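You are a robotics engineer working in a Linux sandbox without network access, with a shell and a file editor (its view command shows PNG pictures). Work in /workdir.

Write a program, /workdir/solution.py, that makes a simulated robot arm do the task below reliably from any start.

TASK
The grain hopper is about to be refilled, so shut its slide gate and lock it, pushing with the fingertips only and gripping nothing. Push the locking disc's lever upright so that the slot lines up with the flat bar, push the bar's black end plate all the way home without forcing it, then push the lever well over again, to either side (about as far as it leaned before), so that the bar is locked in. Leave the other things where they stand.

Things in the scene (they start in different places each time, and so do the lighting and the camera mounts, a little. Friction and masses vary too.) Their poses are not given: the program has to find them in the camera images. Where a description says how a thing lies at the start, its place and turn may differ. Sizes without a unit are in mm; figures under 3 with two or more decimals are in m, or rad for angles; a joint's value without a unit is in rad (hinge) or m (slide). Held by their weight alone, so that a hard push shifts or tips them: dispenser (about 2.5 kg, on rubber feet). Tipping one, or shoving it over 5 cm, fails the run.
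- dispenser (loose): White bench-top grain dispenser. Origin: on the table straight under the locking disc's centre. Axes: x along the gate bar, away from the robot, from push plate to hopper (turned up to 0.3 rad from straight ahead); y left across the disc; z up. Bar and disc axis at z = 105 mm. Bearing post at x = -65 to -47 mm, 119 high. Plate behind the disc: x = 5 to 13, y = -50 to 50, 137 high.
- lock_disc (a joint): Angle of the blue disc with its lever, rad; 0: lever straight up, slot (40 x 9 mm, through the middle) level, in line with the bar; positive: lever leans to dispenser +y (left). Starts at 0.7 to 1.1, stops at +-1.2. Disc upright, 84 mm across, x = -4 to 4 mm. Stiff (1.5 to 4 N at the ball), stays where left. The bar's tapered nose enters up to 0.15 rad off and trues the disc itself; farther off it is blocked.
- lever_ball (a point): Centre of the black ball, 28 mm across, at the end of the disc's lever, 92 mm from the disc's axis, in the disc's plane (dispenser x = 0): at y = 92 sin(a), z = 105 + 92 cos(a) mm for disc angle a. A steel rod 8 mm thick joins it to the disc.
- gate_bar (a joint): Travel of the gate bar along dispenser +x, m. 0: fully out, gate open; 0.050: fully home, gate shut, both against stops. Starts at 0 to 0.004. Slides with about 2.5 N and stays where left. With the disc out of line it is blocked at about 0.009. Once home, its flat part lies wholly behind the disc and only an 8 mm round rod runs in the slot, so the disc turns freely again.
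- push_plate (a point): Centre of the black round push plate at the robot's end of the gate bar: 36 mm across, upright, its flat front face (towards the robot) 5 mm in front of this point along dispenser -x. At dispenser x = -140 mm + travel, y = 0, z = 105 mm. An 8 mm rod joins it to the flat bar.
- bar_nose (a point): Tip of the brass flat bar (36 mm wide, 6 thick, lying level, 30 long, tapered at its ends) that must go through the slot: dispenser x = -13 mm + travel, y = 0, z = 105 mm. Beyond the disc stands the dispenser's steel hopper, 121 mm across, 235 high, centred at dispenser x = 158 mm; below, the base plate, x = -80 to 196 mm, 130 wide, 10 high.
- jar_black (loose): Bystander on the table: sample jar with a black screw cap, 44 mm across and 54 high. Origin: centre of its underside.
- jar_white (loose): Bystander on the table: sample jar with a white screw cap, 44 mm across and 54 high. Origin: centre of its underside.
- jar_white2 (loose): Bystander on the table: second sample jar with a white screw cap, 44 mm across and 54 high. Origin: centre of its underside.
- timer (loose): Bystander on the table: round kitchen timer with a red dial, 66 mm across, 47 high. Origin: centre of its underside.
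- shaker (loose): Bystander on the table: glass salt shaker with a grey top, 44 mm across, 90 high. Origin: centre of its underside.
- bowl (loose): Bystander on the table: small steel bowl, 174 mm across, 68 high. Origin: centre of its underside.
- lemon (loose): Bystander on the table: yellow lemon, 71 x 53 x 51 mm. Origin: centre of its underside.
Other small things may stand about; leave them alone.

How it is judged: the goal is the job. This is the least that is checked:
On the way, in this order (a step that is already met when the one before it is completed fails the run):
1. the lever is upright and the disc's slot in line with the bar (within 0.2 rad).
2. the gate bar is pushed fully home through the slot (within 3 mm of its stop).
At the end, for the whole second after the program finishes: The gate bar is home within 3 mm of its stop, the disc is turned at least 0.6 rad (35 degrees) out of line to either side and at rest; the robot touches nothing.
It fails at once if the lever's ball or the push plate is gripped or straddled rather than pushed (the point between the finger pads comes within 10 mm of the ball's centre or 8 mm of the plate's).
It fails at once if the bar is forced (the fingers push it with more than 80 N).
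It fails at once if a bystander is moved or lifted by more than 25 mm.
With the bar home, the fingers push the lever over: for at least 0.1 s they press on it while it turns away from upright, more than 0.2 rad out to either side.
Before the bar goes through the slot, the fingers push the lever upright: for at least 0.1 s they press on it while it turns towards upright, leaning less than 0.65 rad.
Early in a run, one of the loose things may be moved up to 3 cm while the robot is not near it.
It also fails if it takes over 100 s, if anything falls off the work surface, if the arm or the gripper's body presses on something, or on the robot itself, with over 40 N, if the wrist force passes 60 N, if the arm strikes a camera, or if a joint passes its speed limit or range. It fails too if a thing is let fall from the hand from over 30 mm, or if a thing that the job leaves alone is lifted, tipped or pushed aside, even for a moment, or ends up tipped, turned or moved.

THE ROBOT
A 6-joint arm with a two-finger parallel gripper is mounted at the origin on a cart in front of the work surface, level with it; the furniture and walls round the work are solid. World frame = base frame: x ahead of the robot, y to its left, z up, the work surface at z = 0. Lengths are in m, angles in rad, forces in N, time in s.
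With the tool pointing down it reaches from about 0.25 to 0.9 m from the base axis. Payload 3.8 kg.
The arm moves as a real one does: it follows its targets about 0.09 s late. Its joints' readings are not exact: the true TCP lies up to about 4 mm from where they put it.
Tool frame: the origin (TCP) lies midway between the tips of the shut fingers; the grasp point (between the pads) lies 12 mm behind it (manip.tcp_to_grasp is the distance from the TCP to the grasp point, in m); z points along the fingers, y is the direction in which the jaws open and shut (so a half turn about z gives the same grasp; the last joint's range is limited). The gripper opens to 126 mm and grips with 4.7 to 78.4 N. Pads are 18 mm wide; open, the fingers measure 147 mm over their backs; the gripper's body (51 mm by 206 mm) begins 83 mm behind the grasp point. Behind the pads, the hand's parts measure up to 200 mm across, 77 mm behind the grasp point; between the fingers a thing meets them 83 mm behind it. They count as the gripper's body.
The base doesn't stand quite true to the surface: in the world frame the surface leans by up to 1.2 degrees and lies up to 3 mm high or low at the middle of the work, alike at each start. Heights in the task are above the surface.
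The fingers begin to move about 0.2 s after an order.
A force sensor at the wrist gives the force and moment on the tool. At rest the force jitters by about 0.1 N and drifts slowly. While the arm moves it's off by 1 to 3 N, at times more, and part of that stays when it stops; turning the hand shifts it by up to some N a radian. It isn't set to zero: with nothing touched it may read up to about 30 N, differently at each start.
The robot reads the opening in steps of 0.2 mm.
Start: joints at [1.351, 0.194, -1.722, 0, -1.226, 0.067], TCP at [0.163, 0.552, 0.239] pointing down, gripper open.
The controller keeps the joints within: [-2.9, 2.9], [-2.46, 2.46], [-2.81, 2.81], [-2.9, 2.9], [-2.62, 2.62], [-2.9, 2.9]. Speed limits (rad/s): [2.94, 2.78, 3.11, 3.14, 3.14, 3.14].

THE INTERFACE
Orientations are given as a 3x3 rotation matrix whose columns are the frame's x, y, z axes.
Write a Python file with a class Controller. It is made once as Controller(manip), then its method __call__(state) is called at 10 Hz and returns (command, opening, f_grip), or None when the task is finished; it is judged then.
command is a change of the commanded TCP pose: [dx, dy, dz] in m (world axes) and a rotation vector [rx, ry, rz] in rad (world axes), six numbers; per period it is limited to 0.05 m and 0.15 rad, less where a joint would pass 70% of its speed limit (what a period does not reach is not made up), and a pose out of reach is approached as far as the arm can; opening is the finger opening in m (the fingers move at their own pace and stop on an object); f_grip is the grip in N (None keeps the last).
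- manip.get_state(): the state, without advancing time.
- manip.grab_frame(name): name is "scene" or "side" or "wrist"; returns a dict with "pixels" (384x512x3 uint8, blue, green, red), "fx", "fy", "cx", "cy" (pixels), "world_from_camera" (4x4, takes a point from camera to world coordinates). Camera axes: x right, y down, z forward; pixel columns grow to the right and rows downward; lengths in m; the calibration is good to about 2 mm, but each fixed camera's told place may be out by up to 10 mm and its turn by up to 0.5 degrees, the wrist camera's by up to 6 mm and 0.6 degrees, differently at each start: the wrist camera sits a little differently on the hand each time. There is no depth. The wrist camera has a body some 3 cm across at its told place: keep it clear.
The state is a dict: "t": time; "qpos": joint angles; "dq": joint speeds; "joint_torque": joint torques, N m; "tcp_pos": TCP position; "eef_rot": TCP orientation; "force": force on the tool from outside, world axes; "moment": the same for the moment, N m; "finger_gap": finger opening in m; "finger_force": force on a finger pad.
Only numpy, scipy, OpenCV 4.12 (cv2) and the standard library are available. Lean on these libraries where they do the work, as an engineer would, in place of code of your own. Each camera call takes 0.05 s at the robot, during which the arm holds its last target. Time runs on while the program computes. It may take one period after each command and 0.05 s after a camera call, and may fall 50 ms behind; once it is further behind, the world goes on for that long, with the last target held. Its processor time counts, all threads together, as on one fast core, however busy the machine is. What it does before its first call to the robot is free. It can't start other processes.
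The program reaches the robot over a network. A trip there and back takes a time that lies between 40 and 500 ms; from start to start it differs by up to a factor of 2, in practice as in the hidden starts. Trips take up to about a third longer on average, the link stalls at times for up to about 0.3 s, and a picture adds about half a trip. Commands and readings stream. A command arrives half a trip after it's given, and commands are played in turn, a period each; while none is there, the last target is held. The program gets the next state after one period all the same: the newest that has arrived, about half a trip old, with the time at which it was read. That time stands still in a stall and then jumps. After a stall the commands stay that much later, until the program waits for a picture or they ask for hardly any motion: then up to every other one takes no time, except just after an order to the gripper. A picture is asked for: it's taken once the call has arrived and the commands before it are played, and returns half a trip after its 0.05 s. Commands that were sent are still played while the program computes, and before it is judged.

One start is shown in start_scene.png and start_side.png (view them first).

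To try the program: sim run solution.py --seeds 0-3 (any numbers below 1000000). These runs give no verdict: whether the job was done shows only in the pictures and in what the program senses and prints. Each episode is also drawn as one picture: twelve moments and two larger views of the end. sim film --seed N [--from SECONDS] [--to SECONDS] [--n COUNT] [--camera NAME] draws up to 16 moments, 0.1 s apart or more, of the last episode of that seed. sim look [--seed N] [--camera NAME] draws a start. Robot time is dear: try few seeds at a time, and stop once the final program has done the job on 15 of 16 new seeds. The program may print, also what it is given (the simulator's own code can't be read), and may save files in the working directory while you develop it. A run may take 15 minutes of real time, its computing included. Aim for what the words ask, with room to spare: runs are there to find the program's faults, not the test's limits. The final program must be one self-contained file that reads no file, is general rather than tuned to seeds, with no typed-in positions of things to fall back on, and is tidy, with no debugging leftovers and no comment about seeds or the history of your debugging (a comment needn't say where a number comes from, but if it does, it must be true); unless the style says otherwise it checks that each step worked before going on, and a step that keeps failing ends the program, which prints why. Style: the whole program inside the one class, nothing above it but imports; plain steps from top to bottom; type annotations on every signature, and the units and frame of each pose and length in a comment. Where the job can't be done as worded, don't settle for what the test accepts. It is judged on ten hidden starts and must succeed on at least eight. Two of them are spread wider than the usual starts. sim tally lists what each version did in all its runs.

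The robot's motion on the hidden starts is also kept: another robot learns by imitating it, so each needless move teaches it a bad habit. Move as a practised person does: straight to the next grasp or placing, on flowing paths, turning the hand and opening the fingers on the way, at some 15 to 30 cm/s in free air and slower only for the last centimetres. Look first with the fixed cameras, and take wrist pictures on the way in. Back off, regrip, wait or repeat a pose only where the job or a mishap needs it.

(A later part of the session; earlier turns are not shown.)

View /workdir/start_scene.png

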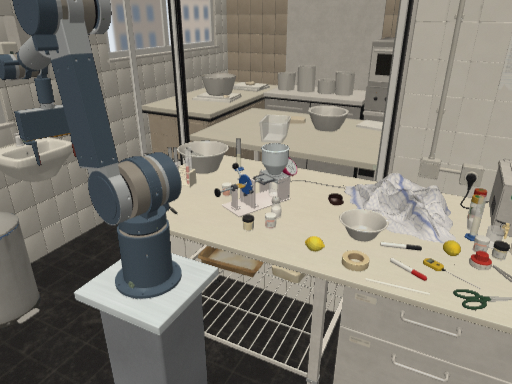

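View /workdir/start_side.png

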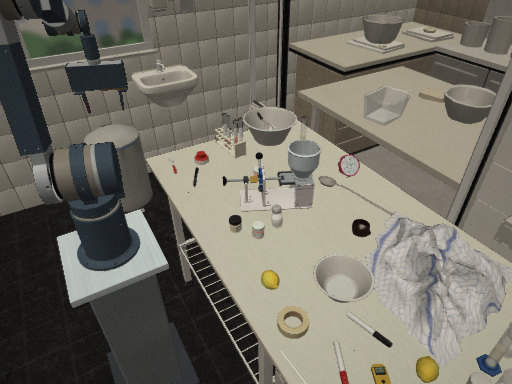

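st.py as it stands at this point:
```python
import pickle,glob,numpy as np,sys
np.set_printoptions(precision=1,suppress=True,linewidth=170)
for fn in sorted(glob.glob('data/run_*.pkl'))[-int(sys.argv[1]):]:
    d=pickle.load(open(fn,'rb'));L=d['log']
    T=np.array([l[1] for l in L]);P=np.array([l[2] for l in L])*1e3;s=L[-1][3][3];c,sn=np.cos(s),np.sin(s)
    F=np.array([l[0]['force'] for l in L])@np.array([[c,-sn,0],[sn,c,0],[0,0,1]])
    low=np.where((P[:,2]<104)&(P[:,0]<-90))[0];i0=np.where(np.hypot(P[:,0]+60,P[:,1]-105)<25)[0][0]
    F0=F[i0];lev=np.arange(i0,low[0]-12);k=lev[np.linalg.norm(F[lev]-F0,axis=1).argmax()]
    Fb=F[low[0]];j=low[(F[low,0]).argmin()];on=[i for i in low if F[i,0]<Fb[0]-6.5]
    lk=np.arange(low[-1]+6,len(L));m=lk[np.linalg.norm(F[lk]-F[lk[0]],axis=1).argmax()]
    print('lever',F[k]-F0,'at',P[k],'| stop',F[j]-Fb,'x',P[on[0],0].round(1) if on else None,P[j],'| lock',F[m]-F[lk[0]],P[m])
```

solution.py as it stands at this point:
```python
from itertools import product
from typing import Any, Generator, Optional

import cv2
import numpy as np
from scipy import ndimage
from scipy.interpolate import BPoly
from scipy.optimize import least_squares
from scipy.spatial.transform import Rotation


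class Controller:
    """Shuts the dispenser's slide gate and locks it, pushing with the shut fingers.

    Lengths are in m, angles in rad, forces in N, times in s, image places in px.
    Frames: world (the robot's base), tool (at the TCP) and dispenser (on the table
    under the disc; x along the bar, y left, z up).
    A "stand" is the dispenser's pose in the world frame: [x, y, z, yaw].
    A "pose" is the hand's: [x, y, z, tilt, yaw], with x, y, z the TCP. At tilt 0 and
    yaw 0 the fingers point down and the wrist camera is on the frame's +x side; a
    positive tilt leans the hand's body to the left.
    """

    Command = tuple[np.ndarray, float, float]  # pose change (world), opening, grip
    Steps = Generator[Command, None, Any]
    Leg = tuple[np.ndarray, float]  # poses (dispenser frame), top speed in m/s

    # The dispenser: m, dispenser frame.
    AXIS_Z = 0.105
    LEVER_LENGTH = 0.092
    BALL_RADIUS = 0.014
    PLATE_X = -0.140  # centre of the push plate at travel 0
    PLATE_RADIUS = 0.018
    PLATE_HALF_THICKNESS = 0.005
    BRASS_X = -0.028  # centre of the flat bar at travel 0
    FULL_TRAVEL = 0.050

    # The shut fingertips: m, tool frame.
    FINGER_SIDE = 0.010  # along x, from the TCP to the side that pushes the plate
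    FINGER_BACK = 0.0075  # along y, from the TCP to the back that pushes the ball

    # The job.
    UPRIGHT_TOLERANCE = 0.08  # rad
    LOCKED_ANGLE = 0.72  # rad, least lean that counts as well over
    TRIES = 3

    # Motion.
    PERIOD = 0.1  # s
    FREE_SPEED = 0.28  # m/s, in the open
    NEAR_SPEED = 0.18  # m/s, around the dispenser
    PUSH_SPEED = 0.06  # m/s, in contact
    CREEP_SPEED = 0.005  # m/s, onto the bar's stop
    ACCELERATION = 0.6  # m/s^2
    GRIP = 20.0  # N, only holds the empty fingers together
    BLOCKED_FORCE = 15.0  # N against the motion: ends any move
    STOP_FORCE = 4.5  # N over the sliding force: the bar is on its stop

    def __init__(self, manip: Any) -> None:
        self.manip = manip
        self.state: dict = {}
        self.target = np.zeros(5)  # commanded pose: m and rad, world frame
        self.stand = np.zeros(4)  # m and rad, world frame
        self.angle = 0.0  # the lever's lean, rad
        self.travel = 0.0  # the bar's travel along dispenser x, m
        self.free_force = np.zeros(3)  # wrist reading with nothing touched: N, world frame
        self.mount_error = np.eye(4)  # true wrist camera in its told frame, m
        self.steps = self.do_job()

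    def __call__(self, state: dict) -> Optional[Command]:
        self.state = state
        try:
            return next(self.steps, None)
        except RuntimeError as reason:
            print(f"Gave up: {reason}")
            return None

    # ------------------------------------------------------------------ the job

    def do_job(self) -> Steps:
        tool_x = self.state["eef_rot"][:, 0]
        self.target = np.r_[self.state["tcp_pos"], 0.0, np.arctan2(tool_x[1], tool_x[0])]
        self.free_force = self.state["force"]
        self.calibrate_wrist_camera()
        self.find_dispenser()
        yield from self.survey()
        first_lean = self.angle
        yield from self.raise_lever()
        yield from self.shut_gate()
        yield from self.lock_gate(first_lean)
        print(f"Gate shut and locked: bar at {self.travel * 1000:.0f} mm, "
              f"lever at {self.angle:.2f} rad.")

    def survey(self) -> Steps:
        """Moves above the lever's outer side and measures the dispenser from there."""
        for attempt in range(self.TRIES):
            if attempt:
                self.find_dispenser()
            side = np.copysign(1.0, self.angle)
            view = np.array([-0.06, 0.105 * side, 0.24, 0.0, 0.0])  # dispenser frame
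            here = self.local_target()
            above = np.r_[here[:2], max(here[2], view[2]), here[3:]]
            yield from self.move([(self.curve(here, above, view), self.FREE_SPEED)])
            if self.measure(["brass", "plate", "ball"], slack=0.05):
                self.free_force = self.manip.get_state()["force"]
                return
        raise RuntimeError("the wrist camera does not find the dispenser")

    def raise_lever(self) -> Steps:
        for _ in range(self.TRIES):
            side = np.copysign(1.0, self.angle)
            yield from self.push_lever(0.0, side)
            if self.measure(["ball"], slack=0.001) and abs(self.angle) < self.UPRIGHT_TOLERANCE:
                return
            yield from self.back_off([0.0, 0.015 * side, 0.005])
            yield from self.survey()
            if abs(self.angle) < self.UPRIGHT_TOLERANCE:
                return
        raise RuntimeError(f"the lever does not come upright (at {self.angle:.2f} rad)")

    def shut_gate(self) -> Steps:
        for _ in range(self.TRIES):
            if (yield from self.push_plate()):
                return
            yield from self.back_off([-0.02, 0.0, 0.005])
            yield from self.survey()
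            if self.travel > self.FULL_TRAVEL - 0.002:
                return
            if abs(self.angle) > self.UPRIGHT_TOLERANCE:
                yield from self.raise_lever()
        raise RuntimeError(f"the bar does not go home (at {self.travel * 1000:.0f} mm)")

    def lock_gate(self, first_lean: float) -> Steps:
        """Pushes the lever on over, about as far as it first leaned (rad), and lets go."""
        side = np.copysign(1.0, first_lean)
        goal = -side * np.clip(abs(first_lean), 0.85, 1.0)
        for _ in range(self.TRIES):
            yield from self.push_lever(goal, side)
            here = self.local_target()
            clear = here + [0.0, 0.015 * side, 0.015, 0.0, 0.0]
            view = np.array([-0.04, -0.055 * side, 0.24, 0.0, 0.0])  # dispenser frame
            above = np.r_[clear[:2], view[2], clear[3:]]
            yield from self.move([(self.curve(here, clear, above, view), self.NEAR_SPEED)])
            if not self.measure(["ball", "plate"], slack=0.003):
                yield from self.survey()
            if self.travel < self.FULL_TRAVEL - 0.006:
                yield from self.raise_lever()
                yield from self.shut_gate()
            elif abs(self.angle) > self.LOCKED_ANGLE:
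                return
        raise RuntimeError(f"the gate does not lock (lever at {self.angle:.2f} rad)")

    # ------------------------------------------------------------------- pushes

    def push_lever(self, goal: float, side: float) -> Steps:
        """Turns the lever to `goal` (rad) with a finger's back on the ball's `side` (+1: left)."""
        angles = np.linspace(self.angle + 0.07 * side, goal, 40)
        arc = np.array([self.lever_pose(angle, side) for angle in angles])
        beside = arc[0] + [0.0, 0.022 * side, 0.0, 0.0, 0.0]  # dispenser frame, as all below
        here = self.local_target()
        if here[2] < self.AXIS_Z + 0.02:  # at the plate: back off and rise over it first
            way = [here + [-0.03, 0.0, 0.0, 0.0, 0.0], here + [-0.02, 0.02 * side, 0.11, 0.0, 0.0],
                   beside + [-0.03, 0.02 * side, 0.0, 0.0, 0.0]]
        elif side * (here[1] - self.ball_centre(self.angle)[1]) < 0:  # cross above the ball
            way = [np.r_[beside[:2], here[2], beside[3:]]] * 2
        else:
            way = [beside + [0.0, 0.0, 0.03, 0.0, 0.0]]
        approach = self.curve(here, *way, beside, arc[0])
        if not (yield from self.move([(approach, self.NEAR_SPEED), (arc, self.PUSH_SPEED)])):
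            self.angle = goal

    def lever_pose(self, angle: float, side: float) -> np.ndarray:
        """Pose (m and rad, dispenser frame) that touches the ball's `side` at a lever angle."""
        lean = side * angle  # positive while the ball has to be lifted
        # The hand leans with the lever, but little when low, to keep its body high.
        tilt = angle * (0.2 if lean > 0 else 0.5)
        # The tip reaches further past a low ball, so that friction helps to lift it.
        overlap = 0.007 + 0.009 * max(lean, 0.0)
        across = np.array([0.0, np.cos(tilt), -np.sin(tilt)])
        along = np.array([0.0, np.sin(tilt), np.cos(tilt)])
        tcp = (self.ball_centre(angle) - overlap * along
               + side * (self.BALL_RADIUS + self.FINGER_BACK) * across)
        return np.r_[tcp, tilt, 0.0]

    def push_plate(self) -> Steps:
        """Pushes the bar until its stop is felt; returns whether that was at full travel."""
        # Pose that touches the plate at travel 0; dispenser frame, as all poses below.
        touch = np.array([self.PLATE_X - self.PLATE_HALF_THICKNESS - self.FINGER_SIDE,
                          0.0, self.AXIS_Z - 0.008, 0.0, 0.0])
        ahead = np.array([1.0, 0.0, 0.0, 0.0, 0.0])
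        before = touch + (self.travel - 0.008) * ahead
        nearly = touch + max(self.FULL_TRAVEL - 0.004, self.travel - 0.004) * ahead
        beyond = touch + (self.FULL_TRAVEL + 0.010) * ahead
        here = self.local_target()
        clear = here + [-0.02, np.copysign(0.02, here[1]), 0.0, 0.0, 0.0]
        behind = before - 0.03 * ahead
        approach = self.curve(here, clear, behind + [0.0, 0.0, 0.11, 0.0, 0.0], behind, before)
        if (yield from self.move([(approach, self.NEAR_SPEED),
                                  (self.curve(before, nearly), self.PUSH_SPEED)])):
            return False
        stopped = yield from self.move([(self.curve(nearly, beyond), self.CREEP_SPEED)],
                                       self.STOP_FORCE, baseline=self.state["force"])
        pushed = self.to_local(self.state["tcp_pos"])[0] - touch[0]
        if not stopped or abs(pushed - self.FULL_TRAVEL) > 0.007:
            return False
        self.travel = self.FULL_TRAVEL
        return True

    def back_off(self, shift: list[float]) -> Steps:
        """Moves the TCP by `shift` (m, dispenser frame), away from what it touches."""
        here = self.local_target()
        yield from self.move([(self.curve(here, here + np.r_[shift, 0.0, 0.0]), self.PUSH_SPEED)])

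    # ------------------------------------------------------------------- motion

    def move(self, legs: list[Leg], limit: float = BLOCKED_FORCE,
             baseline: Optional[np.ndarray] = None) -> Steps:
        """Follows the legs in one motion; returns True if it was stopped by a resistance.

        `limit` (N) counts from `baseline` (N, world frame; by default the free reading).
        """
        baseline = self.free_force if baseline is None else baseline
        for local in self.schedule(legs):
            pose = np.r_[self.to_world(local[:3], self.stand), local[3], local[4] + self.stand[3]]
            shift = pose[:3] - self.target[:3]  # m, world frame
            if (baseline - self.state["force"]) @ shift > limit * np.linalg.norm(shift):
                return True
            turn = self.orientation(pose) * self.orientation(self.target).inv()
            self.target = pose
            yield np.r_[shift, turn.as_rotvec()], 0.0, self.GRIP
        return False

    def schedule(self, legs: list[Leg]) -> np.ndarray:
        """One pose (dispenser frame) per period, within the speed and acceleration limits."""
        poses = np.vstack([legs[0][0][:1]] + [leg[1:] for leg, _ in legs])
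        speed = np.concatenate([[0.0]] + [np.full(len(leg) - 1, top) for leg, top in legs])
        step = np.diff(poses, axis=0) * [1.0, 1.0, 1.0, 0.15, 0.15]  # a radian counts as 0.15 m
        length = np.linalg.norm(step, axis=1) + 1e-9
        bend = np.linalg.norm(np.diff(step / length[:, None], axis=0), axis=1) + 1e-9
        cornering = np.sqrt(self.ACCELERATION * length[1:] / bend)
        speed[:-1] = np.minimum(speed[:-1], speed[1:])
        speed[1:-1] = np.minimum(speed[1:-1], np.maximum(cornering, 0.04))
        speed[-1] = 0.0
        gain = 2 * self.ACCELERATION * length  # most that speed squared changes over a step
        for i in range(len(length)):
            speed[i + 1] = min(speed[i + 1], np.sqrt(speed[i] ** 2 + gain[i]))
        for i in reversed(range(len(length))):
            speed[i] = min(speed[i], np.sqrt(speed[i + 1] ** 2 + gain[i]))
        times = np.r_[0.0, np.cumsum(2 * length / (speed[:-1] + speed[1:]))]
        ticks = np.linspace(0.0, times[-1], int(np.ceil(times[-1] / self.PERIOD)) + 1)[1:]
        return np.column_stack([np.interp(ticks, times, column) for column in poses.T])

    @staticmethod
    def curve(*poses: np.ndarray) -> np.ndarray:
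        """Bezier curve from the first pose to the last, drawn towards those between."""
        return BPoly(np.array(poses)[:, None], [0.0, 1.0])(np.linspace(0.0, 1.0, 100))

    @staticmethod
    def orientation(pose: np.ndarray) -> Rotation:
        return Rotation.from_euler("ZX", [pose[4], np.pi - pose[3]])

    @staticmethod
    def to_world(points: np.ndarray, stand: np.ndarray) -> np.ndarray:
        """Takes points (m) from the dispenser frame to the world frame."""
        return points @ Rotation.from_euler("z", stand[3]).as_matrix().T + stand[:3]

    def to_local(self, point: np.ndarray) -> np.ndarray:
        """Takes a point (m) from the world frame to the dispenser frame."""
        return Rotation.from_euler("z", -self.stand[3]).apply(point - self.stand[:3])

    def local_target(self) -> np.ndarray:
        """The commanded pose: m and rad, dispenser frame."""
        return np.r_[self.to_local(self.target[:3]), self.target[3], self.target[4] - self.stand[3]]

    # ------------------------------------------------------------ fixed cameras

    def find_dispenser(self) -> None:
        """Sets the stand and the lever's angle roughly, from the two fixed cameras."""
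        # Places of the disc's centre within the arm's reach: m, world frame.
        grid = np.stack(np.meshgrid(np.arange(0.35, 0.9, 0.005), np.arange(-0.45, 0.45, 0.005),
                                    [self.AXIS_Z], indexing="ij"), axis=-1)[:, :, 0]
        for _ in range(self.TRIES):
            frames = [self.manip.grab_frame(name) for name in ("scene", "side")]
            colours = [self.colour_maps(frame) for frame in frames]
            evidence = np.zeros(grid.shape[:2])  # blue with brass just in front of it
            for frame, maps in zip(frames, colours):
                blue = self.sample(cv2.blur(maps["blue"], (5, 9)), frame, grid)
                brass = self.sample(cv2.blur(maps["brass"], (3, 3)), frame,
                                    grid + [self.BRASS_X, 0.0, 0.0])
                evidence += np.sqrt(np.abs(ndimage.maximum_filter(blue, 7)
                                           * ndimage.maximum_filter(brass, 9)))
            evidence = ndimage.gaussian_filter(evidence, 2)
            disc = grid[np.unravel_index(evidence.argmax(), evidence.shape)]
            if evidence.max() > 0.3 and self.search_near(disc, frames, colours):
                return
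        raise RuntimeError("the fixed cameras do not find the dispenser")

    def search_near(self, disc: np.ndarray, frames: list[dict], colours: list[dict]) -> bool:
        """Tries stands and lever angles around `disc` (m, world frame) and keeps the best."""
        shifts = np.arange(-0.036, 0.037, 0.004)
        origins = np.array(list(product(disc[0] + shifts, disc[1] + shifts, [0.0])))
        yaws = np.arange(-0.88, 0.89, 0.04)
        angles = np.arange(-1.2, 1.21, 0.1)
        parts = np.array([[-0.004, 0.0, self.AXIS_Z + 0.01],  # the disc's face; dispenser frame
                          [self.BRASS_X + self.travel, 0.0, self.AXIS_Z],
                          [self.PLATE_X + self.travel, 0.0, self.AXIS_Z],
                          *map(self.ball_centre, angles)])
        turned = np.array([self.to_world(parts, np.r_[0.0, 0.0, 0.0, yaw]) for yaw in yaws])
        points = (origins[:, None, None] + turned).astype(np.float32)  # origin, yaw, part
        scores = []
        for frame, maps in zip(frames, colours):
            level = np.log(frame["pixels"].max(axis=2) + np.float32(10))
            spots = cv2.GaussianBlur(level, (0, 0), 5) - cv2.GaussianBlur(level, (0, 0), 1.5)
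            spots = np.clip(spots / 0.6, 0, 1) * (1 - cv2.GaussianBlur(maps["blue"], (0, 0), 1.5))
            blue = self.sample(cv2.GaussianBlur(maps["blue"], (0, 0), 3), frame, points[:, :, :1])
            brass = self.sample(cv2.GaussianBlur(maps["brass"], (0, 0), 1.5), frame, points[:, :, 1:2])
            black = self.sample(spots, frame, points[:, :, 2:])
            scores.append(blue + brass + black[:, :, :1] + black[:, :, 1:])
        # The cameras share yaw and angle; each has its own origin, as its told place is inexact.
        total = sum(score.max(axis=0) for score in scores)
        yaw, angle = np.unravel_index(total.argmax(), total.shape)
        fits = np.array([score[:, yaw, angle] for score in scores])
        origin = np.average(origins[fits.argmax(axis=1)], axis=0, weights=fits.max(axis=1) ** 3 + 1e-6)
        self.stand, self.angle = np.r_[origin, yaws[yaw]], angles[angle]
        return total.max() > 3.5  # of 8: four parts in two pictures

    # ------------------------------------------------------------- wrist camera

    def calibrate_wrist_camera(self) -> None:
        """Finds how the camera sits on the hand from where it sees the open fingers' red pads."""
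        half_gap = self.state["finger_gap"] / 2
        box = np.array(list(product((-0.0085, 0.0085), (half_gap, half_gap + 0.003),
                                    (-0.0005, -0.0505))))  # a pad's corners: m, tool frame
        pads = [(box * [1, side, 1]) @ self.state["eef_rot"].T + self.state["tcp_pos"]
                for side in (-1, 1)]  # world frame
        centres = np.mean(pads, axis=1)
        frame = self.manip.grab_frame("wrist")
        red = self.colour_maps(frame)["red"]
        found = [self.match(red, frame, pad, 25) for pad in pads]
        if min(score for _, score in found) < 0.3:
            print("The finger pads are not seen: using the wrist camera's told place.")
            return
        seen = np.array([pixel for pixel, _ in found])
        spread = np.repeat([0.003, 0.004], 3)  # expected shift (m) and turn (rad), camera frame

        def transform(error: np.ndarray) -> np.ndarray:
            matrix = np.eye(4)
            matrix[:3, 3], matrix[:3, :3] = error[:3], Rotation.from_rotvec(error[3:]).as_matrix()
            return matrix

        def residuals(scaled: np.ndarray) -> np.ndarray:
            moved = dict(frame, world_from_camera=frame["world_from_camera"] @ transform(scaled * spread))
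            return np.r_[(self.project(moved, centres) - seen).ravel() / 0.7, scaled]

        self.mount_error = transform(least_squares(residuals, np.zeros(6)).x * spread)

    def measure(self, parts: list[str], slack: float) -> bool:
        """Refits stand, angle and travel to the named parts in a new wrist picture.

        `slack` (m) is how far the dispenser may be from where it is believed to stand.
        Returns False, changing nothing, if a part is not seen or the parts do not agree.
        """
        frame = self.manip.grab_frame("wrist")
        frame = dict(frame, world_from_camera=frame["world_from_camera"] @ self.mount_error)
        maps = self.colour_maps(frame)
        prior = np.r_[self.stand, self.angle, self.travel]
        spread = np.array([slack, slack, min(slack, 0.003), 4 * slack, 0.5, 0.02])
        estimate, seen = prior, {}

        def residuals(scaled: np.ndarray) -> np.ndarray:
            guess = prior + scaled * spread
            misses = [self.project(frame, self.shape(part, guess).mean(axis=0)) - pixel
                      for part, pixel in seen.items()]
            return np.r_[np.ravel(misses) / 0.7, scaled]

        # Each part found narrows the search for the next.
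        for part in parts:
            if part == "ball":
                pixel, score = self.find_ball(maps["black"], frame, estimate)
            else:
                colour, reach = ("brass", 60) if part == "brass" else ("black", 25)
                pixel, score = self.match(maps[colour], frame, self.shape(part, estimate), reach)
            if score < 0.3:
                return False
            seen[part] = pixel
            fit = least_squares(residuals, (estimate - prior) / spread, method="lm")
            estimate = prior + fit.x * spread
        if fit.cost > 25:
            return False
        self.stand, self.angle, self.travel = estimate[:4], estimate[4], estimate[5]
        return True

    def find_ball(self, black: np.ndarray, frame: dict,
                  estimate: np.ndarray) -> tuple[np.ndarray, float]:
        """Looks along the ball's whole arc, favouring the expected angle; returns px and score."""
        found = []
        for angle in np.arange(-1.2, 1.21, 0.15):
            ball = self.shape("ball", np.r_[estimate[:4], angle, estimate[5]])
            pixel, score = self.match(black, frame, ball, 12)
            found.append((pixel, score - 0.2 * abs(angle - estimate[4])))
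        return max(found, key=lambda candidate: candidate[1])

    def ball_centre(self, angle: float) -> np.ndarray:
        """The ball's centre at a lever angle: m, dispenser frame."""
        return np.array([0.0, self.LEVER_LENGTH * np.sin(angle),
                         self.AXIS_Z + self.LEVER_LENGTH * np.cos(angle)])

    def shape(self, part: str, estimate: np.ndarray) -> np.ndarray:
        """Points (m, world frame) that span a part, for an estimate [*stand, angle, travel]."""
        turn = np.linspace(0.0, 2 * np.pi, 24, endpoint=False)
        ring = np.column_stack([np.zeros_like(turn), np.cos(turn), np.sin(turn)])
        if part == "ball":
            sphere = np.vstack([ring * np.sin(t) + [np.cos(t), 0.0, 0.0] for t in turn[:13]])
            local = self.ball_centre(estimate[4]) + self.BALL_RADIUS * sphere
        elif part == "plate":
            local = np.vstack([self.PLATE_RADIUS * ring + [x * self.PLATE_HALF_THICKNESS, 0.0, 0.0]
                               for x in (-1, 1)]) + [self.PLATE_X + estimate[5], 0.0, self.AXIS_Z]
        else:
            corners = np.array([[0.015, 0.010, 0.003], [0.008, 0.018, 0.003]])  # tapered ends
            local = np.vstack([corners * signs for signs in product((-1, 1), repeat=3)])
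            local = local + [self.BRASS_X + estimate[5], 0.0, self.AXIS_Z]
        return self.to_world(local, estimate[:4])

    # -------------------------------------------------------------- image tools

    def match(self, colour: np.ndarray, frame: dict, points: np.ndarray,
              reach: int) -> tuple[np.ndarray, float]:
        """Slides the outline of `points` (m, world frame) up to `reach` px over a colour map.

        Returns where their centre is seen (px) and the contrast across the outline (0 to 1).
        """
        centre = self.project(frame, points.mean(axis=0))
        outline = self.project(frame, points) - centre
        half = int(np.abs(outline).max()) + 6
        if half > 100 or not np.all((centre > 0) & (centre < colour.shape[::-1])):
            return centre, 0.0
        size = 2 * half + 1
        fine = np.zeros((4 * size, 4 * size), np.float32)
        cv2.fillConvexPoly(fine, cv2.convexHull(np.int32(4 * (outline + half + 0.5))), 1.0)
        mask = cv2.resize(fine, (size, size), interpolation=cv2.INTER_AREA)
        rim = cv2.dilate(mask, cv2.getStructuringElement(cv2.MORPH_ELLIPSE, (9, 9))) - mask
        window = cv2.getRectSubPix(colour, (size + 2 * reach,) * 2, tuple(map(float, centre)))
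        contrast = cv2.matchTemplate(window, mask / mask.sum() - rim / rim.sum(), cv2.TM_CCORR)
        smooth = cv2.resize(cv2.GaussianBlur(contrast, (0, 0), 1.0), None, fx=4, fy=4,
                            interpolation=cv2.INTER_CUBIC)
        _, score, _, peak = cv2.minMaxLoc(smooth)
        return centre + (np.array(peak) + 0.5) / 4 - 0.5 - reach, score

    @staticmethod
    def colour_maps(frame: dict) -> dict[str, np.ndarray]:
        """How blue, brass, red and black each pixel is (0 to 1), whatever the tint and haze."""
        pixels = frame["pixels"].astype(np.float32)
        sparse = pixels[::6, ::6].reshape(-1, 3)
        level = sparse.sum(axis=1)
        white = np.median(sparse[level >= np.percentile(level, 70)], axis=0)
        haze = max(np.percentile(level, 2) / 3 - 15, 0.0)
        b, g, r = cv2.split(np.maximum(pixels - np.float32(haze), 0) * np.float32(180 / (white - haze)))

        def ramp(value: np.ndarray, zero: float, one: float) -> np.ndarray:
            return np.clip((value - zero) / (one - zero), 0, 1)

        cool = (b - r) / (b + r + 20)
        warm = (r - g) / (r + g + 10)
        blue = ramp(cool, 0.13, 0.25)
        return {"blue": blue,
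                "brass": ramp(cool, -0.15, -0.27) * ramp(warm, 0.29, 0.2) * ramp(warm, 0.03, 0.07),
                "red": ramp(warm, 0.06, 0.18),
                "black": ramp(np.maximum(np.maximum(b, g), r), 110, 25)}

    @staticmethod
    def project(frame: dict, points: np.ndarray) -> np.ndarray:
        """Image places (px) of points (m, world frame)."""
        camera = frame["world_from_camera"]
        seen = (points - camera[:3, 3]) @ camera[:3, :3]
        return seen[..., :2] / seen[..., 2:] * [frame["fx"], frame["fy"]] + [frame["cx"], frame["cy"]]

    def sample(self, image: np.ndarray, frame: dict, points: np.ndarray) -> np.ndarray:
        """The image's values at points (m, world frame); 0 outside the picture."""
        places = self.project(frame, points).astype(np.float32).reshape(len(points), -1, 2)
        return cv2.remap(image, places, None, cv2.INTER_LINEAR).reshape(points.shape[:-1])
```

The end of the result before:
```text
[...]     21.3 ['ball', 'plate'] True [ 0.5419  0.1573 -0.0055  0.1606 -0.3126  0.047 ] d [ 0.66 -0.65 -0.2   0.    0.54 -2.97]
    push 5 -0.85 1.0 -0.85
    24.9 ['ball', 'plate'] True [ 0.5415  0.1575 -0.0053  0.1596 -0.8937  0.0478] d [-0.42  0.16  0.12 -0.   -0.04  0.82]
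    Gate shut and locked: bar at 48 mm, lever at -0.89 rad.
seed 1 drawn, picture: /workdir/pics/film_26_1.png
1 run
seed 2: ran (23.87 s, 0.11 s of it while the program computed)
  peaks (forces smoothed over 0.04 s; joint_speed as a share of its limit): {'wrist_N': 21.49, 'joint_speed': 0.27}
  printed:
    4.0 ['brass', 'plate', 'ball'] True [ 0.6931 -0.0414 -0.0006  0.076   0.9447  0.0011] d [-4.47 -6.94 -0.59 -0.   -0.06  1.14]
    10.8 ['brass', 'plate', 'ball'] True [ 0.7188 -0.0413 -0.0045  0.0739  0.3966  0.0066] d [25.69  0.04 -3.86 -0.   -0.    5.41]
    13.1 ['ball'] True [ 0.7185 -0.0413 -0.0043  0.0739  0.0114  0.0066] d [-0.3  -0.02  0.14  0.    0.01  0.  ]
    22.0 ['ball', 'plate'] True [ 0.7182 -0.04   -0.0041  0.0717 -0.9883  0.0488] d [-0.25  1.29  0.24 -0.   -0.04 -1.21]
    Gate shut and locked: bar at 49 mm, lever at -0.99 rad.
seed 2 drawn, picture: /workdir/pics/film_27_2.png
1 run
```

```bash
cd /workdir; cat > solution.py <<'E'
from itertools import product
from typing import Any, Generator, Optional

import cv2
import numpy as np
from scipy import ndimage
from scipy.interpolate import BPoly
from scipy.optimize import least_squares
from scipy.spatial.transform import Rotation


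class Controller:
    """Shuts the dispenser's slide gate and locks it, pushing with the shut fingers.

    Lengths are in m, angles in rad, forces in N, times in s, image places in px.
    Frames: world (the robot's base), tool (at the TCP) and dispenser (on the table
    under the disc; x along the bar, y left, z up).
    A "stand" is the dispenser's place in the world frame: [x, y, yaw].
    A "pose" is the hand's: [x, y, z, tilt, yaw], with x, y, z the TCP. At tilt 0 and
    yaw 0 the fingers point down and the wrist camera is on the frame's +x side; a
    positive tilt leans the hand's body to the left.
    """

    Command = tuple[np.ndarray, float, float]  # pose change (m, rad, world), opening (m), grip (N)
    Steps = Generator[Command, None, Any]
    Leg = tuple[np.ndarray, float]  # poses (m and rad, dispenser frame), top speed (m/s)

    # The dispenser: m, dispenser frame.
    AXIS_Z = 0.105
    LEVER_LENGTH = 0.092
    BALL_RADIUS = 0.014
    PLATE_X = -0.140  # centre of the push plate at travel 0
    PLATE_RADIUS = 0.018
    PLATE_HALF_THICKNESS = 0.005
    BRASS_X = -0.028  # centre of the flat bar at travel 0
    FULL_TRAVEL = 0.050

    # The shut fingertips: m, tool frame.
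    FINGER_SIDE = 0.010  # along x, from the TCP to the side that pushes the plate
    FINGER_BACK = 0.0075  # along y, from the TCP to the back that pushes the ball

    # The job.
    UPRIGHT_TOLERANCE = 0.08  # rad
    LOCKED_ANGLE = 0.72  # rad, least lean that counts as well over
    TRIES = 3

    # Motion.
    PERIOD = 0.1  # s
    FREE_SPEED = 0.28  # m/s, in the open
    NEAR_SPEED = 0.18  # m/s, around the dispenser
    PUSH_SPEED = 0.06  # m/s, in contact
    CREEP_SPEED = 0.005  # m/s, onto the bar's stop
    ACCELERATION = 0.6  # m/s^2
    VIEW_Z = 0.24  # m, dispenser frame: TCP height for pictures, clear of the upright ball
    GRIP = 20.0  # N, only holds the empty fingers together
    BLOCKED_FORCE = 15.0  # N against the motion: ends any move
    STOP_FORCE = 4.5  # N over the sliding force: the bar is on its stop

    # Vision.
    LEAST_CONTRAST = 0.3  # across a part's outline, 0 to 1
    PIXEL_NOISE = 0.7  # px

    def __init__(self, manip: Any) -> None:
        self.manip = manip
        self.state: dict = {}
        self.target = np.zeros(5)  # commanded pose: m and rad, world frame
        self.stand = np.zeros(3)  # m and rad, world frame
        self.angle = 0.0  # the lever's lean towards dispenser +y, rad
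        self.travel = 0.0  # the bar's travel along dispenser x, m
        self.free_force = np.zeros(3)  # wrist reading with nothing touched: N, world frame
        self.mount_error = np.eye(4)  # the true wrist camera in its told frame, m
        self.steps = self.do_job()

    def __call__(self, state: dict) -> Optional[Command]:
        self.state = state
        try:
            return next(self.steps, None)
        except RuntimeError as reason:
            print(f"Gave up: {reason}")
            return None

    # ------------------------------------------------------------------ the job

    def do_job(self) -> Steps:
        """The whole job, one command per period."""
        tool_x = self.state["eef_rot"][:, 0]  # world frame
        self.target = np.r_[self.state["tcp_pos"], 0.0, np.arctan2(tool_x[1], tool_x[0])]
        self.free_force = self.state["force"]
        self.calibrate_wrist_camera()
        self.find_dispenser()
        yield from self.survey()
        first_lean = self.angle
        yield from self.raise_lever()
        yield from self.shut_gate()
        yield from self.lock_gate(first_lean)
        print(f"Gate shut and locked: bar at {self.travel * 1000:.1f} mm, "
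              f"lever at {self.angle:.2f} rad.")

    def survey(self) -> Steps:
        """Moves above the lever's outer side and measures the dispenser from there."""
        for attempt in range(self.TRIES):
            if attempt:
                self.find_dispenser()
            # Poses: m and rad, dispenser frame.
            here = self.local_target()
            view = np.array([-0.06, np.copysign(0.105, self.angle), self.VIEW_Z, 0.0, 0.0])
            above = np.r_[here[:2], self.VIEW_Z, here[3:]]
            yield from self.move([(self.curve(here, above, view), self.FREE_SPEED)])
            if self.measure(["brass", "plate", "ball"], slack=0.05):
                self.free_force = self.manip.get_state()["force"]
                return
        raise RuntimeError("the wrist camera does not find the dispenser")

    def raise_lever(self) -> Steps:
        """Pushes the lever upright and checks it in a wrist picture."""
        for _ in range(self.TRIES):
            side = np.copysign(1.0, self.angle)
            yield from self.push_lever(0.0, side)
            if self.measure(["ball"], slack=0.001) and abs(self.angle) < self.UPRIGHT_TOLERANCE:
                return
            yield from self.back_off([0.0, 0.015 * side, 0.005])  # m, dispenser frame
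            yield from self.survey()
            if abs(self.angle) < self.UPRIGHT_TOLERANCE:
                return
        raise RuntimeError(f"the lever does not come upright (at {self.angle:.2f} rad)")

    def shut_gate(self) -> Steps:
        """Pushes the bar home; if it is blocked, looks again and trues the lever."""
        for _ in range(self.TRIES):
            if (yield from self.push_plate()):
                return
            yield from self.back_off([-0.02, 0.0, 0.005])  # m, dispenser frame
            yield from self.survey()
            if self.travel > self.FULL_TRAVEL - 0.002:  # m along dispenser x
                return
            if abs(self.angle) > self.UPRIGHT_TOLERANCE:
                yield from self.raise_lever()
        raise RuntimeError(f"the bar does not go home (at {self.travel * 1000:.0f} mm)")

    def lock_gate(self, first_lean: float) -> Steps:
        """Pushes the lever on over, about as far as it first leaned (rad), lets go and checks."""
        side = np.copysign(1.0, first_lean)
        goal = -side * np.clip(abs(first_lean), 0.85, 1.0)  # rad
        for _ in range(self.TRIES):
            yield from self.push_lever(goal, side)
            # Poses: m and rad, dispenser frame.
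            here = self.local_target()
            clear = here + [0.0, 0.015 * side, 0.015, 0.0, 0.0]
            above = np.r_[clear[:2], self.VIEW_Z, clear[3:]]
            view = np.array([-0.04, -0.055 * side, self.VIEW_Z, 0.0, 0.0])
            yield from self.move([(self.curve(here, clear, above, view), self.NEAR_SPEED)])
            if not self.measure(["ball", "plate"], slack=0.003):
                yield from self.survey()
            if self.travel < self.FULL_TRAVEL - 0.005:  # m along dispenser x
                yield from self.raise_lever()
                yield from self.shut_gate()
            elif abs(self.angle) > self.LOCKED_ANGLE:
                return
        raise RuntimeError(f"the gate does not lock (lever at {self.angle:.2f} rad)")

    # ------------------------------------------------------------------- pushes

    def push_lever(self, goal: float, side: float) -> Steps:
        """Turns the lever to `goal` (rad) with a finger's back on the ball's `side` (+1: left)."""
        # Poses: m and rad, dispenser frame.
        angles = np.linspace(self.angle + 0.07 * side, goal, 40)
        arc = np.array([self.lever_pose(angle, side) for angle in angles])
        beside = arc[0] + [0.0, 0.022 * side, 0.0, 0.0, 0.0]
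        here = self.local_target()
        if here[2] < self.AXIS_Z + 0.02:  # at the plate: back off and rise over it
            way = [here + [-0.03, 0.0, 0.0, 0.0, 0.0],
                   here + [-0.02, 0.02 * side, 0.11, 0.0, 0.0],
                   beside + [-0.03, 0.02 * side, 0.0, 0.0, 0.0]]
        elif side * (here[1] - self.ball_centre(self.angle)[1]) < 0:  # cross above the ball
            way = [np.r_[beside[:2], here[2], beside[3:]]] * 2
        else:  # come straight down beside it
            way = [beside + [0.0, 0.0, 0.03, 0.0, 0.0]]
        approach = self.curve(here, *way, beside, arc[0])
        blocked = yield from self.move([(approach, self.NEAR_SPEED), (arc, self.PUSH_SPEED)])
        if not blocked:
            self.angle = goal

    def lever_pose(self, angle: float, side: float) -> np.ndarray:
        """Pose (m and rad, dispenser frame) that touches the ball's `side` at a lever angle."""
        lean = side * angle  # rad, positive while the ball has to be lifted
        # The hand leans with the lever, but little when low, to keep its body high.
        tilt = angle * (0.2 if lean > 0 else 0.5)
        # The tip reaches further past a low ball (m along tool z), so the ball rolls on it.
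        overlap = 0.007 + 0.009 * max(lean, 0.0)
        across = np.array([0.0, np.cos(tilt), -np.sin(tilt)])
        along = np.array([0.0, np.sin(tilt), np.cos(tilt)])
        tcp = (self.ball_centre(angle) - overlap * along
               + side * (self.BALL_RADIUS + self.FINGER_BACK) * across)
        return np.r_[tcp, tilt, 0.0]

    def push_plate(self) -> Steps:
        """Pushes the bar until its stop is felt; returns whether that was at full travel."""
        # Poses: m and rad, dispenser frame. `touch` meets the plate at travel 0.
        touch = np.array([self.PLATE_X - self.PLATE_HALF_THICKNESS - self.FINGER_SIDE,
                          0.0, self.AXIS_Z - 0.008, 0.0, 0.0])
        ahead = np.array([1.0, 0.0, 0.0, 0.0, 0.0])
        before = touch + (self.travel - 0.008) * ahead
        nearly = touch + (self.FULL_TRAVEL - 0.004) * ahead
        beyond = touch + (self.FULL_TRAVEL + 0.010) * ahead
        behind = before - 0.03 * ahead
        here = self.local_target()
        clear = here + [-0.02, np.copysign(0.02, here[1]), 0.0, 0.0, 0.0]
        approach = self.curve(here, clear, behind + [0.0, 0.0, 0.11, 0.0, 0.0], behind, before)
        blocked = yield from self.move([(approach, self.NEAR_SPEED),
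                                        (self.curve(before, nearly), self.PUSH_SPEED)])
        if blocked:
            return False
        on_stop = yield from self.move([(self.curve(nearly, beyond), self.CREEP_SPEED)],
                                       self.STOP_FORCE, baseline=self.state["force"])
        pushed = self.to_local(self.state["tcp_pos"])[0] - touch[0]  # m along dispenser x
        if not on_stop or abs(pushed - self.FULL_TRAVEL) > 0.007:
            return False
        self.travel = self.FULL_TRAVEL
        return True

    def back_off(self, shift: list[float]) -> Steps:
        """Moves the TCP by `shift` (m, dispenser frame), away from what it touches."""
        here = self.local_target()
        yield from self.move([(self.curve(here, here + np.r_[shift, 0.0, 0.0]), self.PUSH_SPEED)])

    # ------------------------------------------------------------------- motion

    def move(self, legs: list[Leg], limit: float = BLOCKED_FORCE,
             baseline: Optional[np.ndarray] = None) -> Steps:
        """Follows the legs in one motion; returns True if a resistance stopped it.

        `limit` (N) counts from `baseline` (N, world frame; by default the free reading).
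        """
        baseline = self.free_force if baseline is None else baseline
        for local in self.schedule(legs):
            # The next pose and the way to it: m and rad, world frame.
            pose = np.r_[self.to_world(local[:3], self.stand), local[3], local[4] + self.stand[2]]
            shift = pose[:3] - self.target[:3]
            turn = self.orientation(pose) * self.orientation(self.target).inv()
            if (baseline - self.state["force"]) @ shift > limit * np.linalg.norm(shift):
                return True
            self.target = pose
            yield np.r_[shift, turn.as_rotvec()], 0.0, self.GRIP
        return False

    def schedule(self, legs: list[Leg]) -> np.ndarray:
        """One pose (m and rad, dispenser frame) per period, within the motion limits."""
        poses = np.vstack([legs[0][0][:1]] + [leg[1:] for leg, _ in legs])
        speed = np.concatenate([[0.0]] + [np.full(len(leg) - 1, top) for leg, top in legs])
        step = np.diff(poses, axis=0) * [1.0, 1.0, 1.0, 0.15, 0.15]  # a radian counts as 0.15 m
        length = np.linalg.norm(step, axis=1) + 1e-9
        bend = np.linalg.norm(np.diff(step / length[:, None], axis=0), axis=1) + 1e-9
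        cornering = np.maximum(np.sqrt(self.ACCELERATION * length[1:] / bend), 0.04)  # m/s
        speed[:-1] = np.minimum(speed[:-1], speed[1:])
        speed[1:-1] = np.minimum(speed[1:-1], cornering)
        speed[-1] = 0.0
        gain = 2 * self.ACCELERATION * length  # most that speed squared changes over a step
        for i in range(len(length)):
            speed[i + 1] = min(speed[i + 1], np.sqrt(speed[i] ** 2 + gain[i]))
        for i in reversed(range(len(length))):
            speed[i] = min(speed[i], np.sqrt(speed[i + 1] ** 2 + gain[i]))
        times = np.r_[0.0, np.cumsum(2 * length / (speed[:-1] + speed[1:]))]
        ticks = np.linspace(0.0, times[-1], int(np.ceil(times[-1] / self.PERIOD)) + 1)[1:]
        return np.column_stack([np.interp(ticks, times, column) for column in poses.T])

    @staticmethod
    def curve(*poses: np.ndarray) -> np.ndarray:
        """Bezier curve from the first pose to the last (m and rad, dispenser frame)."""
        return BPoly(np.array(poses)[:, None], [0.0, 1.0])(np.linspace(0.0, 1.0, 100))

    @staticmethod
    def orientation(pose: np.ndarray) -> Rotation:
        """The tool's orientation at a pose (m and rad, world frame)."""
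        return Rotation.from_euler("ZX", [pose[4], np.pi - pose[3]])

    @staticmethod
    def to_world(points: np.ndarray, stand: np.ndarray) -> np.ndarray:
        """Takes points (m) from the dispenser frame to the world frame."""
        return Rotation.from_euler("z", stand[2]).apply(points) + [stand[0], stand[1], 0.0]

    def to_local(self, point: np.ndarray) -> np.ndarray:
        """Takes a point (m) from the world frame to the dispenser frame."""
        return Rotation.from_euler("z", -self.stand[2]).apply(point - np.r_[self.stand[:2], 0.0])

    def local_target(self) -> np.ndarray:
        """The commanded pose: m and rad, dispenser frame."""
        return np.r_[self.to_local(self.target[:3]), self.target[3], self.target[4] - self.stand[2]]

    # ------------------------------------------------------------ fixed cameras

    def find_dispenser(self) -> None:
        """Sets the stand and the lever's angle roughly, from the two fixed cameras."""
        # Places to try for the disc's centre, ahead of the robot: m, world frame.
        grid = np.stack(np.meshgrid(np.arange(0.35, 0.9, 0.005), np.arange(-0.45, 0.45, 0.005),
                                    [self.AXIS_Z], indexing="ij"), axis=-1)[:, :, 0]
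        for _ in range(self.TRIES):
            frames = [self.manip.grab_frame(name) for name in ("scene", "side")]
            colours = [self.colour_maps(frame) for frame in frames]
            evidence = np.zeros(grid.shape[:2])  # blue with brass just in front of it
            for frame, maps in zip(frames, colours):
                blue = self.sample(cv2.blur(maps["blue"], (5, 9)), frame, grid)
                brass = self.sample(cv2.blur(maps["brass"], (3, 3)), frame,
                                    grid + [self.BRASS_X, 0.0, 0.0])
                evidence += np.sqrt(np.abs(ndimage.maximum_filter(blue, 7)
                                           * ndimage.maximum_filter(brass, 9)))
            evidence = ndimage.gaussian_filter(evidence, 2)
            disc = grid[np.unravel_index(evidence.argmax(), evidence.shape)]
            if evidence.max() > 0.3 and self.search_near(disc, frames, colours):
                return
        raise RuntimeError("the fixed cameras do not find the dispenser")

    def search_near(self, disc: np.ndarray, frames: list[dict], colours: list[dict]) -> bool:
        """Tries stands and lever angles around `disc` (m, world frame) and keeps the best."""
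        shifts = np.arange(-0.036, 0.037, 0.004)  # m, world frame, as are the origins
        origins = np.array(list(product(disc[0] + shifts, disc[1] + shifts, [0.0])))
        yaws = np.arange(-0.88, 0.89, 0.04)  # rad, world frame
        angles = np.arange(-1.2, 1.21, 0.1)  # rad
        # The disc's face, the flat bar, the plate and the ball's places: m, dispenser frame.
        parts = np.array([[-0.004, 0.0, self.AXIS_Z + 0.01],
                          [self.BRASS_X + self.travel, 0.0, self.AXIS_Z],
                          [self.PLATE_X + self.travel, 0.0, self.AXIS_Z],
                          *map(self.ball_centre, angles)])
        turned = np.array([self.to_world(parts, np.r_[0.0, 0.0, yaw]) for yaw in yaws])
        points = origins[:, None, None] + turned  # m, world frame; by origin, yaw and part
        scores = []
        for frame, maps in zip(frames, colours):
            level = np.log(frame["pixels"].max(axis=2) + np.float32(10))
            spots = np.clip((self.blur(level, 5) - self.blur(level, 1.5)) / 0.6, 0, 1)
            spots *= 1 - self.blur(maps["blue"], 1.5)
            blue = self.sample(self.blur(maps["blue"], 3), frame, points[:, :, :1])
            brass = self.sample(self.blur(maps["brass"], 1.5), frame, points[:, :, 1:2])
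            black = self.sample(spots, frame, points[:, :, 2:])
            scores.append(blue + brass + black[:, :, :1] + black[:, :, 1:])
        # The cameras share yaw and angle; each has its own origin, as its told place is inexact.
        total = sum(score.max(axis=0) for score in scores)
        if total.max() < 3.5:  # of 8: four parts in two pictures
            return False
        yaw, angle = np.unravel_index(total.argmax(), total.shape)
        fits = np.array([score[:, yaw, angle] for score in scores])
        origin = np.average(origins[fits.argmax(axis=1)], axis=0, weights=fits.max(axis=1) ** 3)
        self.stand, self.angle = np.r_[origin[:2], yaws[yaw]], angles[angle]
        return True

    # ------------------------------------------------------------- wrist camera

    def calibrate_wrist_camera(self) -> None:
        """Finds how the camera sits on the hand from where it sees the open fingers' red pads."""
        half_gap = self.state["finger_gap"] / 2  # m along tool y
        box = np.array(list(product((-0.0085, 0.0085), (half_gap, half_gap + 0.003),
                                    (-0.0005, -0.0505))))  # a pad's corners: m, tool frame
        pads = [(box * [1, side, 1]) @ self.state["eef_rot"].T + self.state["tcp_pos"]
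                for side in (-1, 1)]  # m, world frame
        frame = self.manip.grab_frame("wrist")
        red = self.colour_maps(frame)["red"]
        seen, contrasts = zip(*(self.match(red, frame, pad, 25) for pad in pads))
        if min(contrasts) < self.LEAST_CONTRAST:
            print("The finger pads are not seen: using the wrist camera's told place.")
            return
        spread = np.repeat([0.003, 0.004], 3)  # likely shift (m) and turn (rad), camera frame

        def transform(error: np.ndarray) -> np.ndarray:
            matrix = np.eye(4)
            matrix[:3, 3], matrix[:3, :3] = error[:3], Rotation.from_rotvec(error[3:]).as_matrix()
            return matrix

        def residuals(scaled: np.ndarray) -> np.ndarray:
            camera = frame["world_from_camera"] @ transform(scaled * spread)
            expected = self.project(dict(frame, world_from_camera=camera), np.mean(pads, axis=1))
            return np.r_[(expected - seen).ravel() / self.PIXEL_NOISE, scaled]

        self.mount_error = transform(least_squares(residuals, np.zeros(6)).x * spread)

    def measure(self, parts: list[str], slack: float) -> bool:
        """Refits stand, angle and travel to the named parts in a new wrist picture.

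        `slack` (m, world frame) is how far the dispenser may be from its believed stand.
        Returns False, changing nothing, if a part is not seen or the parts do not agree.
        """
        frame = self.manip.grab_frame("wrist")
        frame = dict(frame, world_from_camera=frame["world_from_camera"] @ self.mount_error)
        maps = self.colour_maps(frame)
        # Estimates: the stand (m and rad, world frame), the angle (rad), the travel (m).
        prior = np.r_[self.stand, self.angle, self.travel]
        spread = np.array([slack, slack, 4 * slack, 0.5, 0.02])
        estimate, seen = prior, {}

        def residuals(scaled: np.ndarray) -> np.ndarray:
            guess = prior + scaled * spread
            misses = [self.project(frame, self.shape(part, guess).mean(axis=0)) - pixel
                      for part, pixel in seen.items()]
            return np.r_[np.ravel(misses) / self.PIXEL_NOISE, scaled]

        # Each part found narrows the search for the next.
        for part in parts:
            if part == "ball":
                seen[part], contrast = self.find_ball(maps["black"], frame, estimate)
            elif part == "plate":
                seen[part], contrast = self.match(maps["black"], frame, self.shape(part, estimate), 25)
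            else:
                seen[part], contrast = self.match(maps["brass"], frame, self.shape(part, estimate), 60)
            if contrast < self.LEAST_CONTRAST:
                return False
            fit = least_squares(residuals, (estimate - prior) / spread, method="lm")
            if fit.cost > 25:
                return False
            estimate = prior + fit.x * spread
        self.stand, self.angle, self.travel = estimate[:3], estimate[3], estimate[4]
        return True

    def find_ball(self, black: np.ndarray, frame: dict,
                  estimate: np.ndarray) -> tuple[np.ndarray, float]:
        """Looks along the ball's whole arc, favouring the expected angle; returns as `match`."""
        found = []
        for angle in np.arange(-1.2, 1.21, 0.15):  # rad
            ball = self.shape("ball", np.r_[estimate[:3], angle, estimate[4]])  # m, world frame
            pixel, contrast = self.match(black, frame, ball, 12)
            found.append((pixel, contrast - 0.2 * abs(angle - estimate[3])))
        return max(found, key=lambda candidate: candidate[1])

    def ball_centre(self, angle: float) -> np.ndarray:
        """The ball's centre (m, dispenser frame) at a lever angle (rad)."""
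        return np.array([0.0, self.LEVER_LENGTH * np.sin(angle),
                         self.AXIS_Z + self.LEVER_LENGTH * np.cos(angle)])

    def shape(self, part: str, estimate: np.ndarray) -> np.ndarray:
        """Points (m, world frame) that span a part, for an estimate as in `measure`."""
        turn = np.linspace(0.0, 2 * np.pi, 24, endpoint=False)
        ring = np.column_stack([np.zeros_like(turn), np.cos(turn), np.sin(turn)])
        # `local`: m, dispenser frame.
        if part == "ball":
            sphere = np.vstack([ring * np.sin(t) + [np.cos(t), 0.0, 0.0] for t in turn[:13]])
            local = self.ball_centre(estimate[3]) + self.BALL_RADIUS * sphere
        elif part == "plate":
            local = np.vstack([self.PLATE_RADIUS * ring + [x * self.PLATE_HALF_THICKNESS, 0.0, 0.0]
                               for x in (-1, 1)]) + [self.PLATE_X + estimate[4], 0.0, self.AXIS_Z]
        else:
            corners = np.array([[0.015, 0.010, 0.003], [0.008, 0.018, 0.003]])  # tapered ends
            local = np.vstack([corners * signs for signs in product((-1, 1), repeat=3)])
            local = local + [self.BRASS_X + estimate[4], 0.0, self.AXIS_Z]
        return self.to_world(local, estimate[:3])

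    # -------------------------------------------------------------- image tools

    def match(self, colour: np.ndarray, frame: dict, points: np.ndarray,
              reach: int) -> tuple[np.ndarray, float]:
        """Slides the outline of `points` (m, world frame) up to `reach` px over a colour map.

        Returns where their centre is seen (px) and the contrast across the outline (0 to 1).
        """
        centre = self.project(frame, points.mean(axis=0))
        outline = self.project(frame, points) - centre
        half = int(np.abs(outline).max()) + 6  # px
        if half > 100 or not np.all((centre > 0) & (centre < colour.shape[::-1])):
            return centre, 0.0
        size = 2 * half + 1
        fine = np.zeros((4 * size, 4 * size), np.float32)
        cv2.fillConvexPoly(fine, cv2.convexHull(np.int32(4 * (outline + half + 0.5))), 1.0)
        mask = cv2.resize(fine, (size, size), interpolation=cv2.INTER_AREA)
        rim = cv2.dilate(mask, cv2.getStructuringElement(cv2.MORPH_ELLIPSE, (9, 9))) - mask
        window = cv2.getRectSubPix(colour, (size + 2 * reach,) * 2, tuple(map(float, centre)))
        contrast = cv2.matchTemplate(window, mask / mask.sum() - rim / rim.sum(), cv2.TM_CCORR)
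        smooth = cv2.resize(self.blur(contrast, 1), None, fx=4, fy=4, interpolation=cv2.INTER_CUBIC)
        _, best, _, peak = cv2.minMaxLoc(smooth)
        return centre + (np.array(peak) + 0.5) / 4 - 0.5 - reach, best

    @staticmethod
    def colour_maps(frame: dict) -> dict[str, np.ndarray]:
        """How blue, brass, red and black each pixel is (0 to 1), whatever the tint and haze."""
        pixels = frame["pixels"].astype(np.float32)
        sparse = pixels[::6, ::6].reshape(-1, 3)
        level = sparse.mean(axis=1)
        white = np.median(sparse[level >= np.percentile(level, 70)], axis=0)
        haze = np.float32(max(np.percentile(level, 2) - 15, 0.0))
        b, g, r = cv2.split(np.maximum(pixels - haze, 0) * (180 / (white - haze)))

        def ramp(value: np.ndarray, zero: float, one: float) -> np.ndarray:
            return np.clip((value - zero) / (one - zero), 0, 1)

        cool = (b - r) / (b + r + 20)
        warm = (r - g) / (r + g + 10)
        return {"blue": ramp(cool, 0.13, 0.25),
                "brass": ramp(cool, -0.15, -0.27) * ramp(warm, 0.29, 0.2) * ramp(warm, 0.03, 0.07),
                "red": ramp(warm, 0.06, 0.18),
                "black": ramp(np.maximum(np.maximum(b, g), r), 110, 25)}

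    @staticmethod
    def blur(image: np.ndarray, sigma: float) -> np.ndarray:
        """Gaussian blur; `sigma` in px."""
        return cv2.GaussianBlur(image, (0, 0), sigma)

    @staticmethod
    def project(frame: dict, points: np.ndarray) -> np.ndarray:
        """Image places (px) of points (m, world frame)."""
        camera = frame["world_from_camera"]
        seen = (points - camera[:3, 3]) @ camera[:3, :3]  # m, camera frame
        return seen[..., :2] / seen[..., 2:] * [frame["fx"], frame["fy"]] + [frame["cx"], frame["cy"]]

    def sample(self, image: np.ndarray, frame: dict, points: np.ndarray) -> np.ndarray:
        """The image's values at points (m, world frame); 0 outside the picture."""
        places = self.project(frame, points).astype(np.float32).reshape(len(points), -1, 2)
        return cv2.remap(image, places, None, cv2.INTER_LINEAR).reshape(points.shape[:-1])
E
cat > off4.py <<'E'
import pickle,glob,numpy as np
from solution import Controller as C
np.set_printoptions(precision=4,suppress=True,linewidth=170)
class M:
    def grab_frame(s,n): return s.f
for fn in sorted(glob.glob('data/run_*.pkl')):
    d=pickle.load(open(fn,'rb'));m=M();c=C(m)
    for parts,sl,pr,po,f,me,ok in d['meas']:
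        m.f=f;c.mount_error=me;c.stand,c.angle,c.travel=pr[[0,1,3]],pr[4],pr[5]
        print(len(parts),c.measure(parts,sl),np.r_[c.stand,c.angle,c.travel]-po[[0,1,3,4,5]],round(c.travel,4))
E
python3 off4.py; sim run solution.py --seeds 100-103
```

```text
3 True [ 0.0001  0.0003  0.0002 -0.0037  0.0002] 0.0031
1 True [ 0.0003 -0.0001 -0.      0.002   0.    ] 0.0029
2 True [ 0.0002 -0.      0.0003 -0.0003  0.    ] 0.0495
3 True [-0.0001 -0.0001 -0.0001 -0.0001 -0.    ] 0.0017
1 True [-0.     -0.      0.      0.0006  0.    ] 0.0017
2 True [-0. -0. -0.  0.  0.] 0.0495
3 True [-0.      0.0002  0.0002 -0.0002  0.0002] -0.0008
1 True [ 0.     -0.     -0.      0.0037  0.    ] -0.001
2 True [ 0.0002  0.      0.0002 -0.0006  0.    ] 0.0495
3 True [-0.0001 -0.0003 -0.0002  0.0047 -0.    ] -0.0015
1 True [-0.0002 -0.0001  0.     -0.0027  0.    ] -0.0014
2 True [-0.0002  0.0002 -0.0004 -0.006   0.    ] 0.0496
3 True [ 0.      0.0003  0.0002 -0.0066 -0.    ] 0.0027
1 True [ 0.0004  0.0002 -0.      0.0004  0.    ] 0.0027
2 True [ 0.     -0.     -0.     -0.      0.0009] 0.0505
3 True [-0.0001  0.0002  0.0001 -0.003   0.0002] -0.0001
1 True [ 0.0003  0.     -0.0002  0.0025  0.    ] -0.0003
3 True [ 0.      0.0013  0.0006 -0.0014  0.0009] -0.0017
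1 True [ 0.0011  0.0003  0.0005 -0.0016  0.    ] -0.0026
3 True [ 0.0009 -0.0021 -0.0054  0.0032  0.0012] -0.0019
1 True [ 0.0018  0.0003 -0.     -0.0086  0.    ] -0.0031
2 True [ 0.0008 -0.0004  0.0011  0.0013  0.0019] 0.0489
2 True [ 0.001  -0.0007  0.0024  0.0193  0.0011] 0.049
3 True [ 0.0001  0.0003  0.0002 -0.0014  0.    ] 0.0012
3 True [-0.0002  0.0021  0.0061 -0.0145  0.0008] 0.0074
1 True [ 0.0016  0.0001 -0.0001  0.0123  0.    ] 0.0066
2 True [ 0.0009 -0.0004  0.0022  0.0229  0.0008] 0.0496
seed 100: ran (18.46 s, 0.14 s of it while the program computed)
  peaks (forces smoothed over 0.04 s; joint_speed as a share of its limit): {'wrist_N': 13.87, 'joint_speed': 0.33}
  printed:
    Gate shut and locked: bar at 50.3 mm, lever at -0.94 rad.
seed 101: ran (18.12 s, 0.35 s of it while the program computed)
  peaks (forces smoothed over 0.04 s; joint_speed as a share of its limit): {'wrist_N': 20.48, 'joint_speed': 0.27}
  printed:
    Gate shut and locked: bar at 49.5 mm, lever at -0.85 rad.
seed 102: ran (18.56 s, 0.2 s of it while the program computed)
  peaks (forces smoothed over 0.04 s; joint_speed as a share of its limit): {'wrist_N': 14.72, 'joint_speed': 0.33}
  printed:
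    Gate shut and locked: bar at 50.4 mm, lever at -0.95 rad.
seed 103: ran (18.12 s, 0.12 s of it while the program computed)
  peaks (forces smoothed over 0.04 s; joint_speed as a share of its limit): {'wrist_N': 16.7, 'joint_speed': 0.29}
  printed:
    Gate shut and locked: bar at 49.5 mm, lever at -0.99 rad.
seed 100 drawn, picture: /workdir/pics/film_31_100.png
seed 101 drawn, picture: /workdir/pics/film_31_101.png
seed 102 drawn, picture: /workdir/pics/film_31_102.png
seed 103 drawn, picture: /workdir/pics/film_31_103.png
4 run
```

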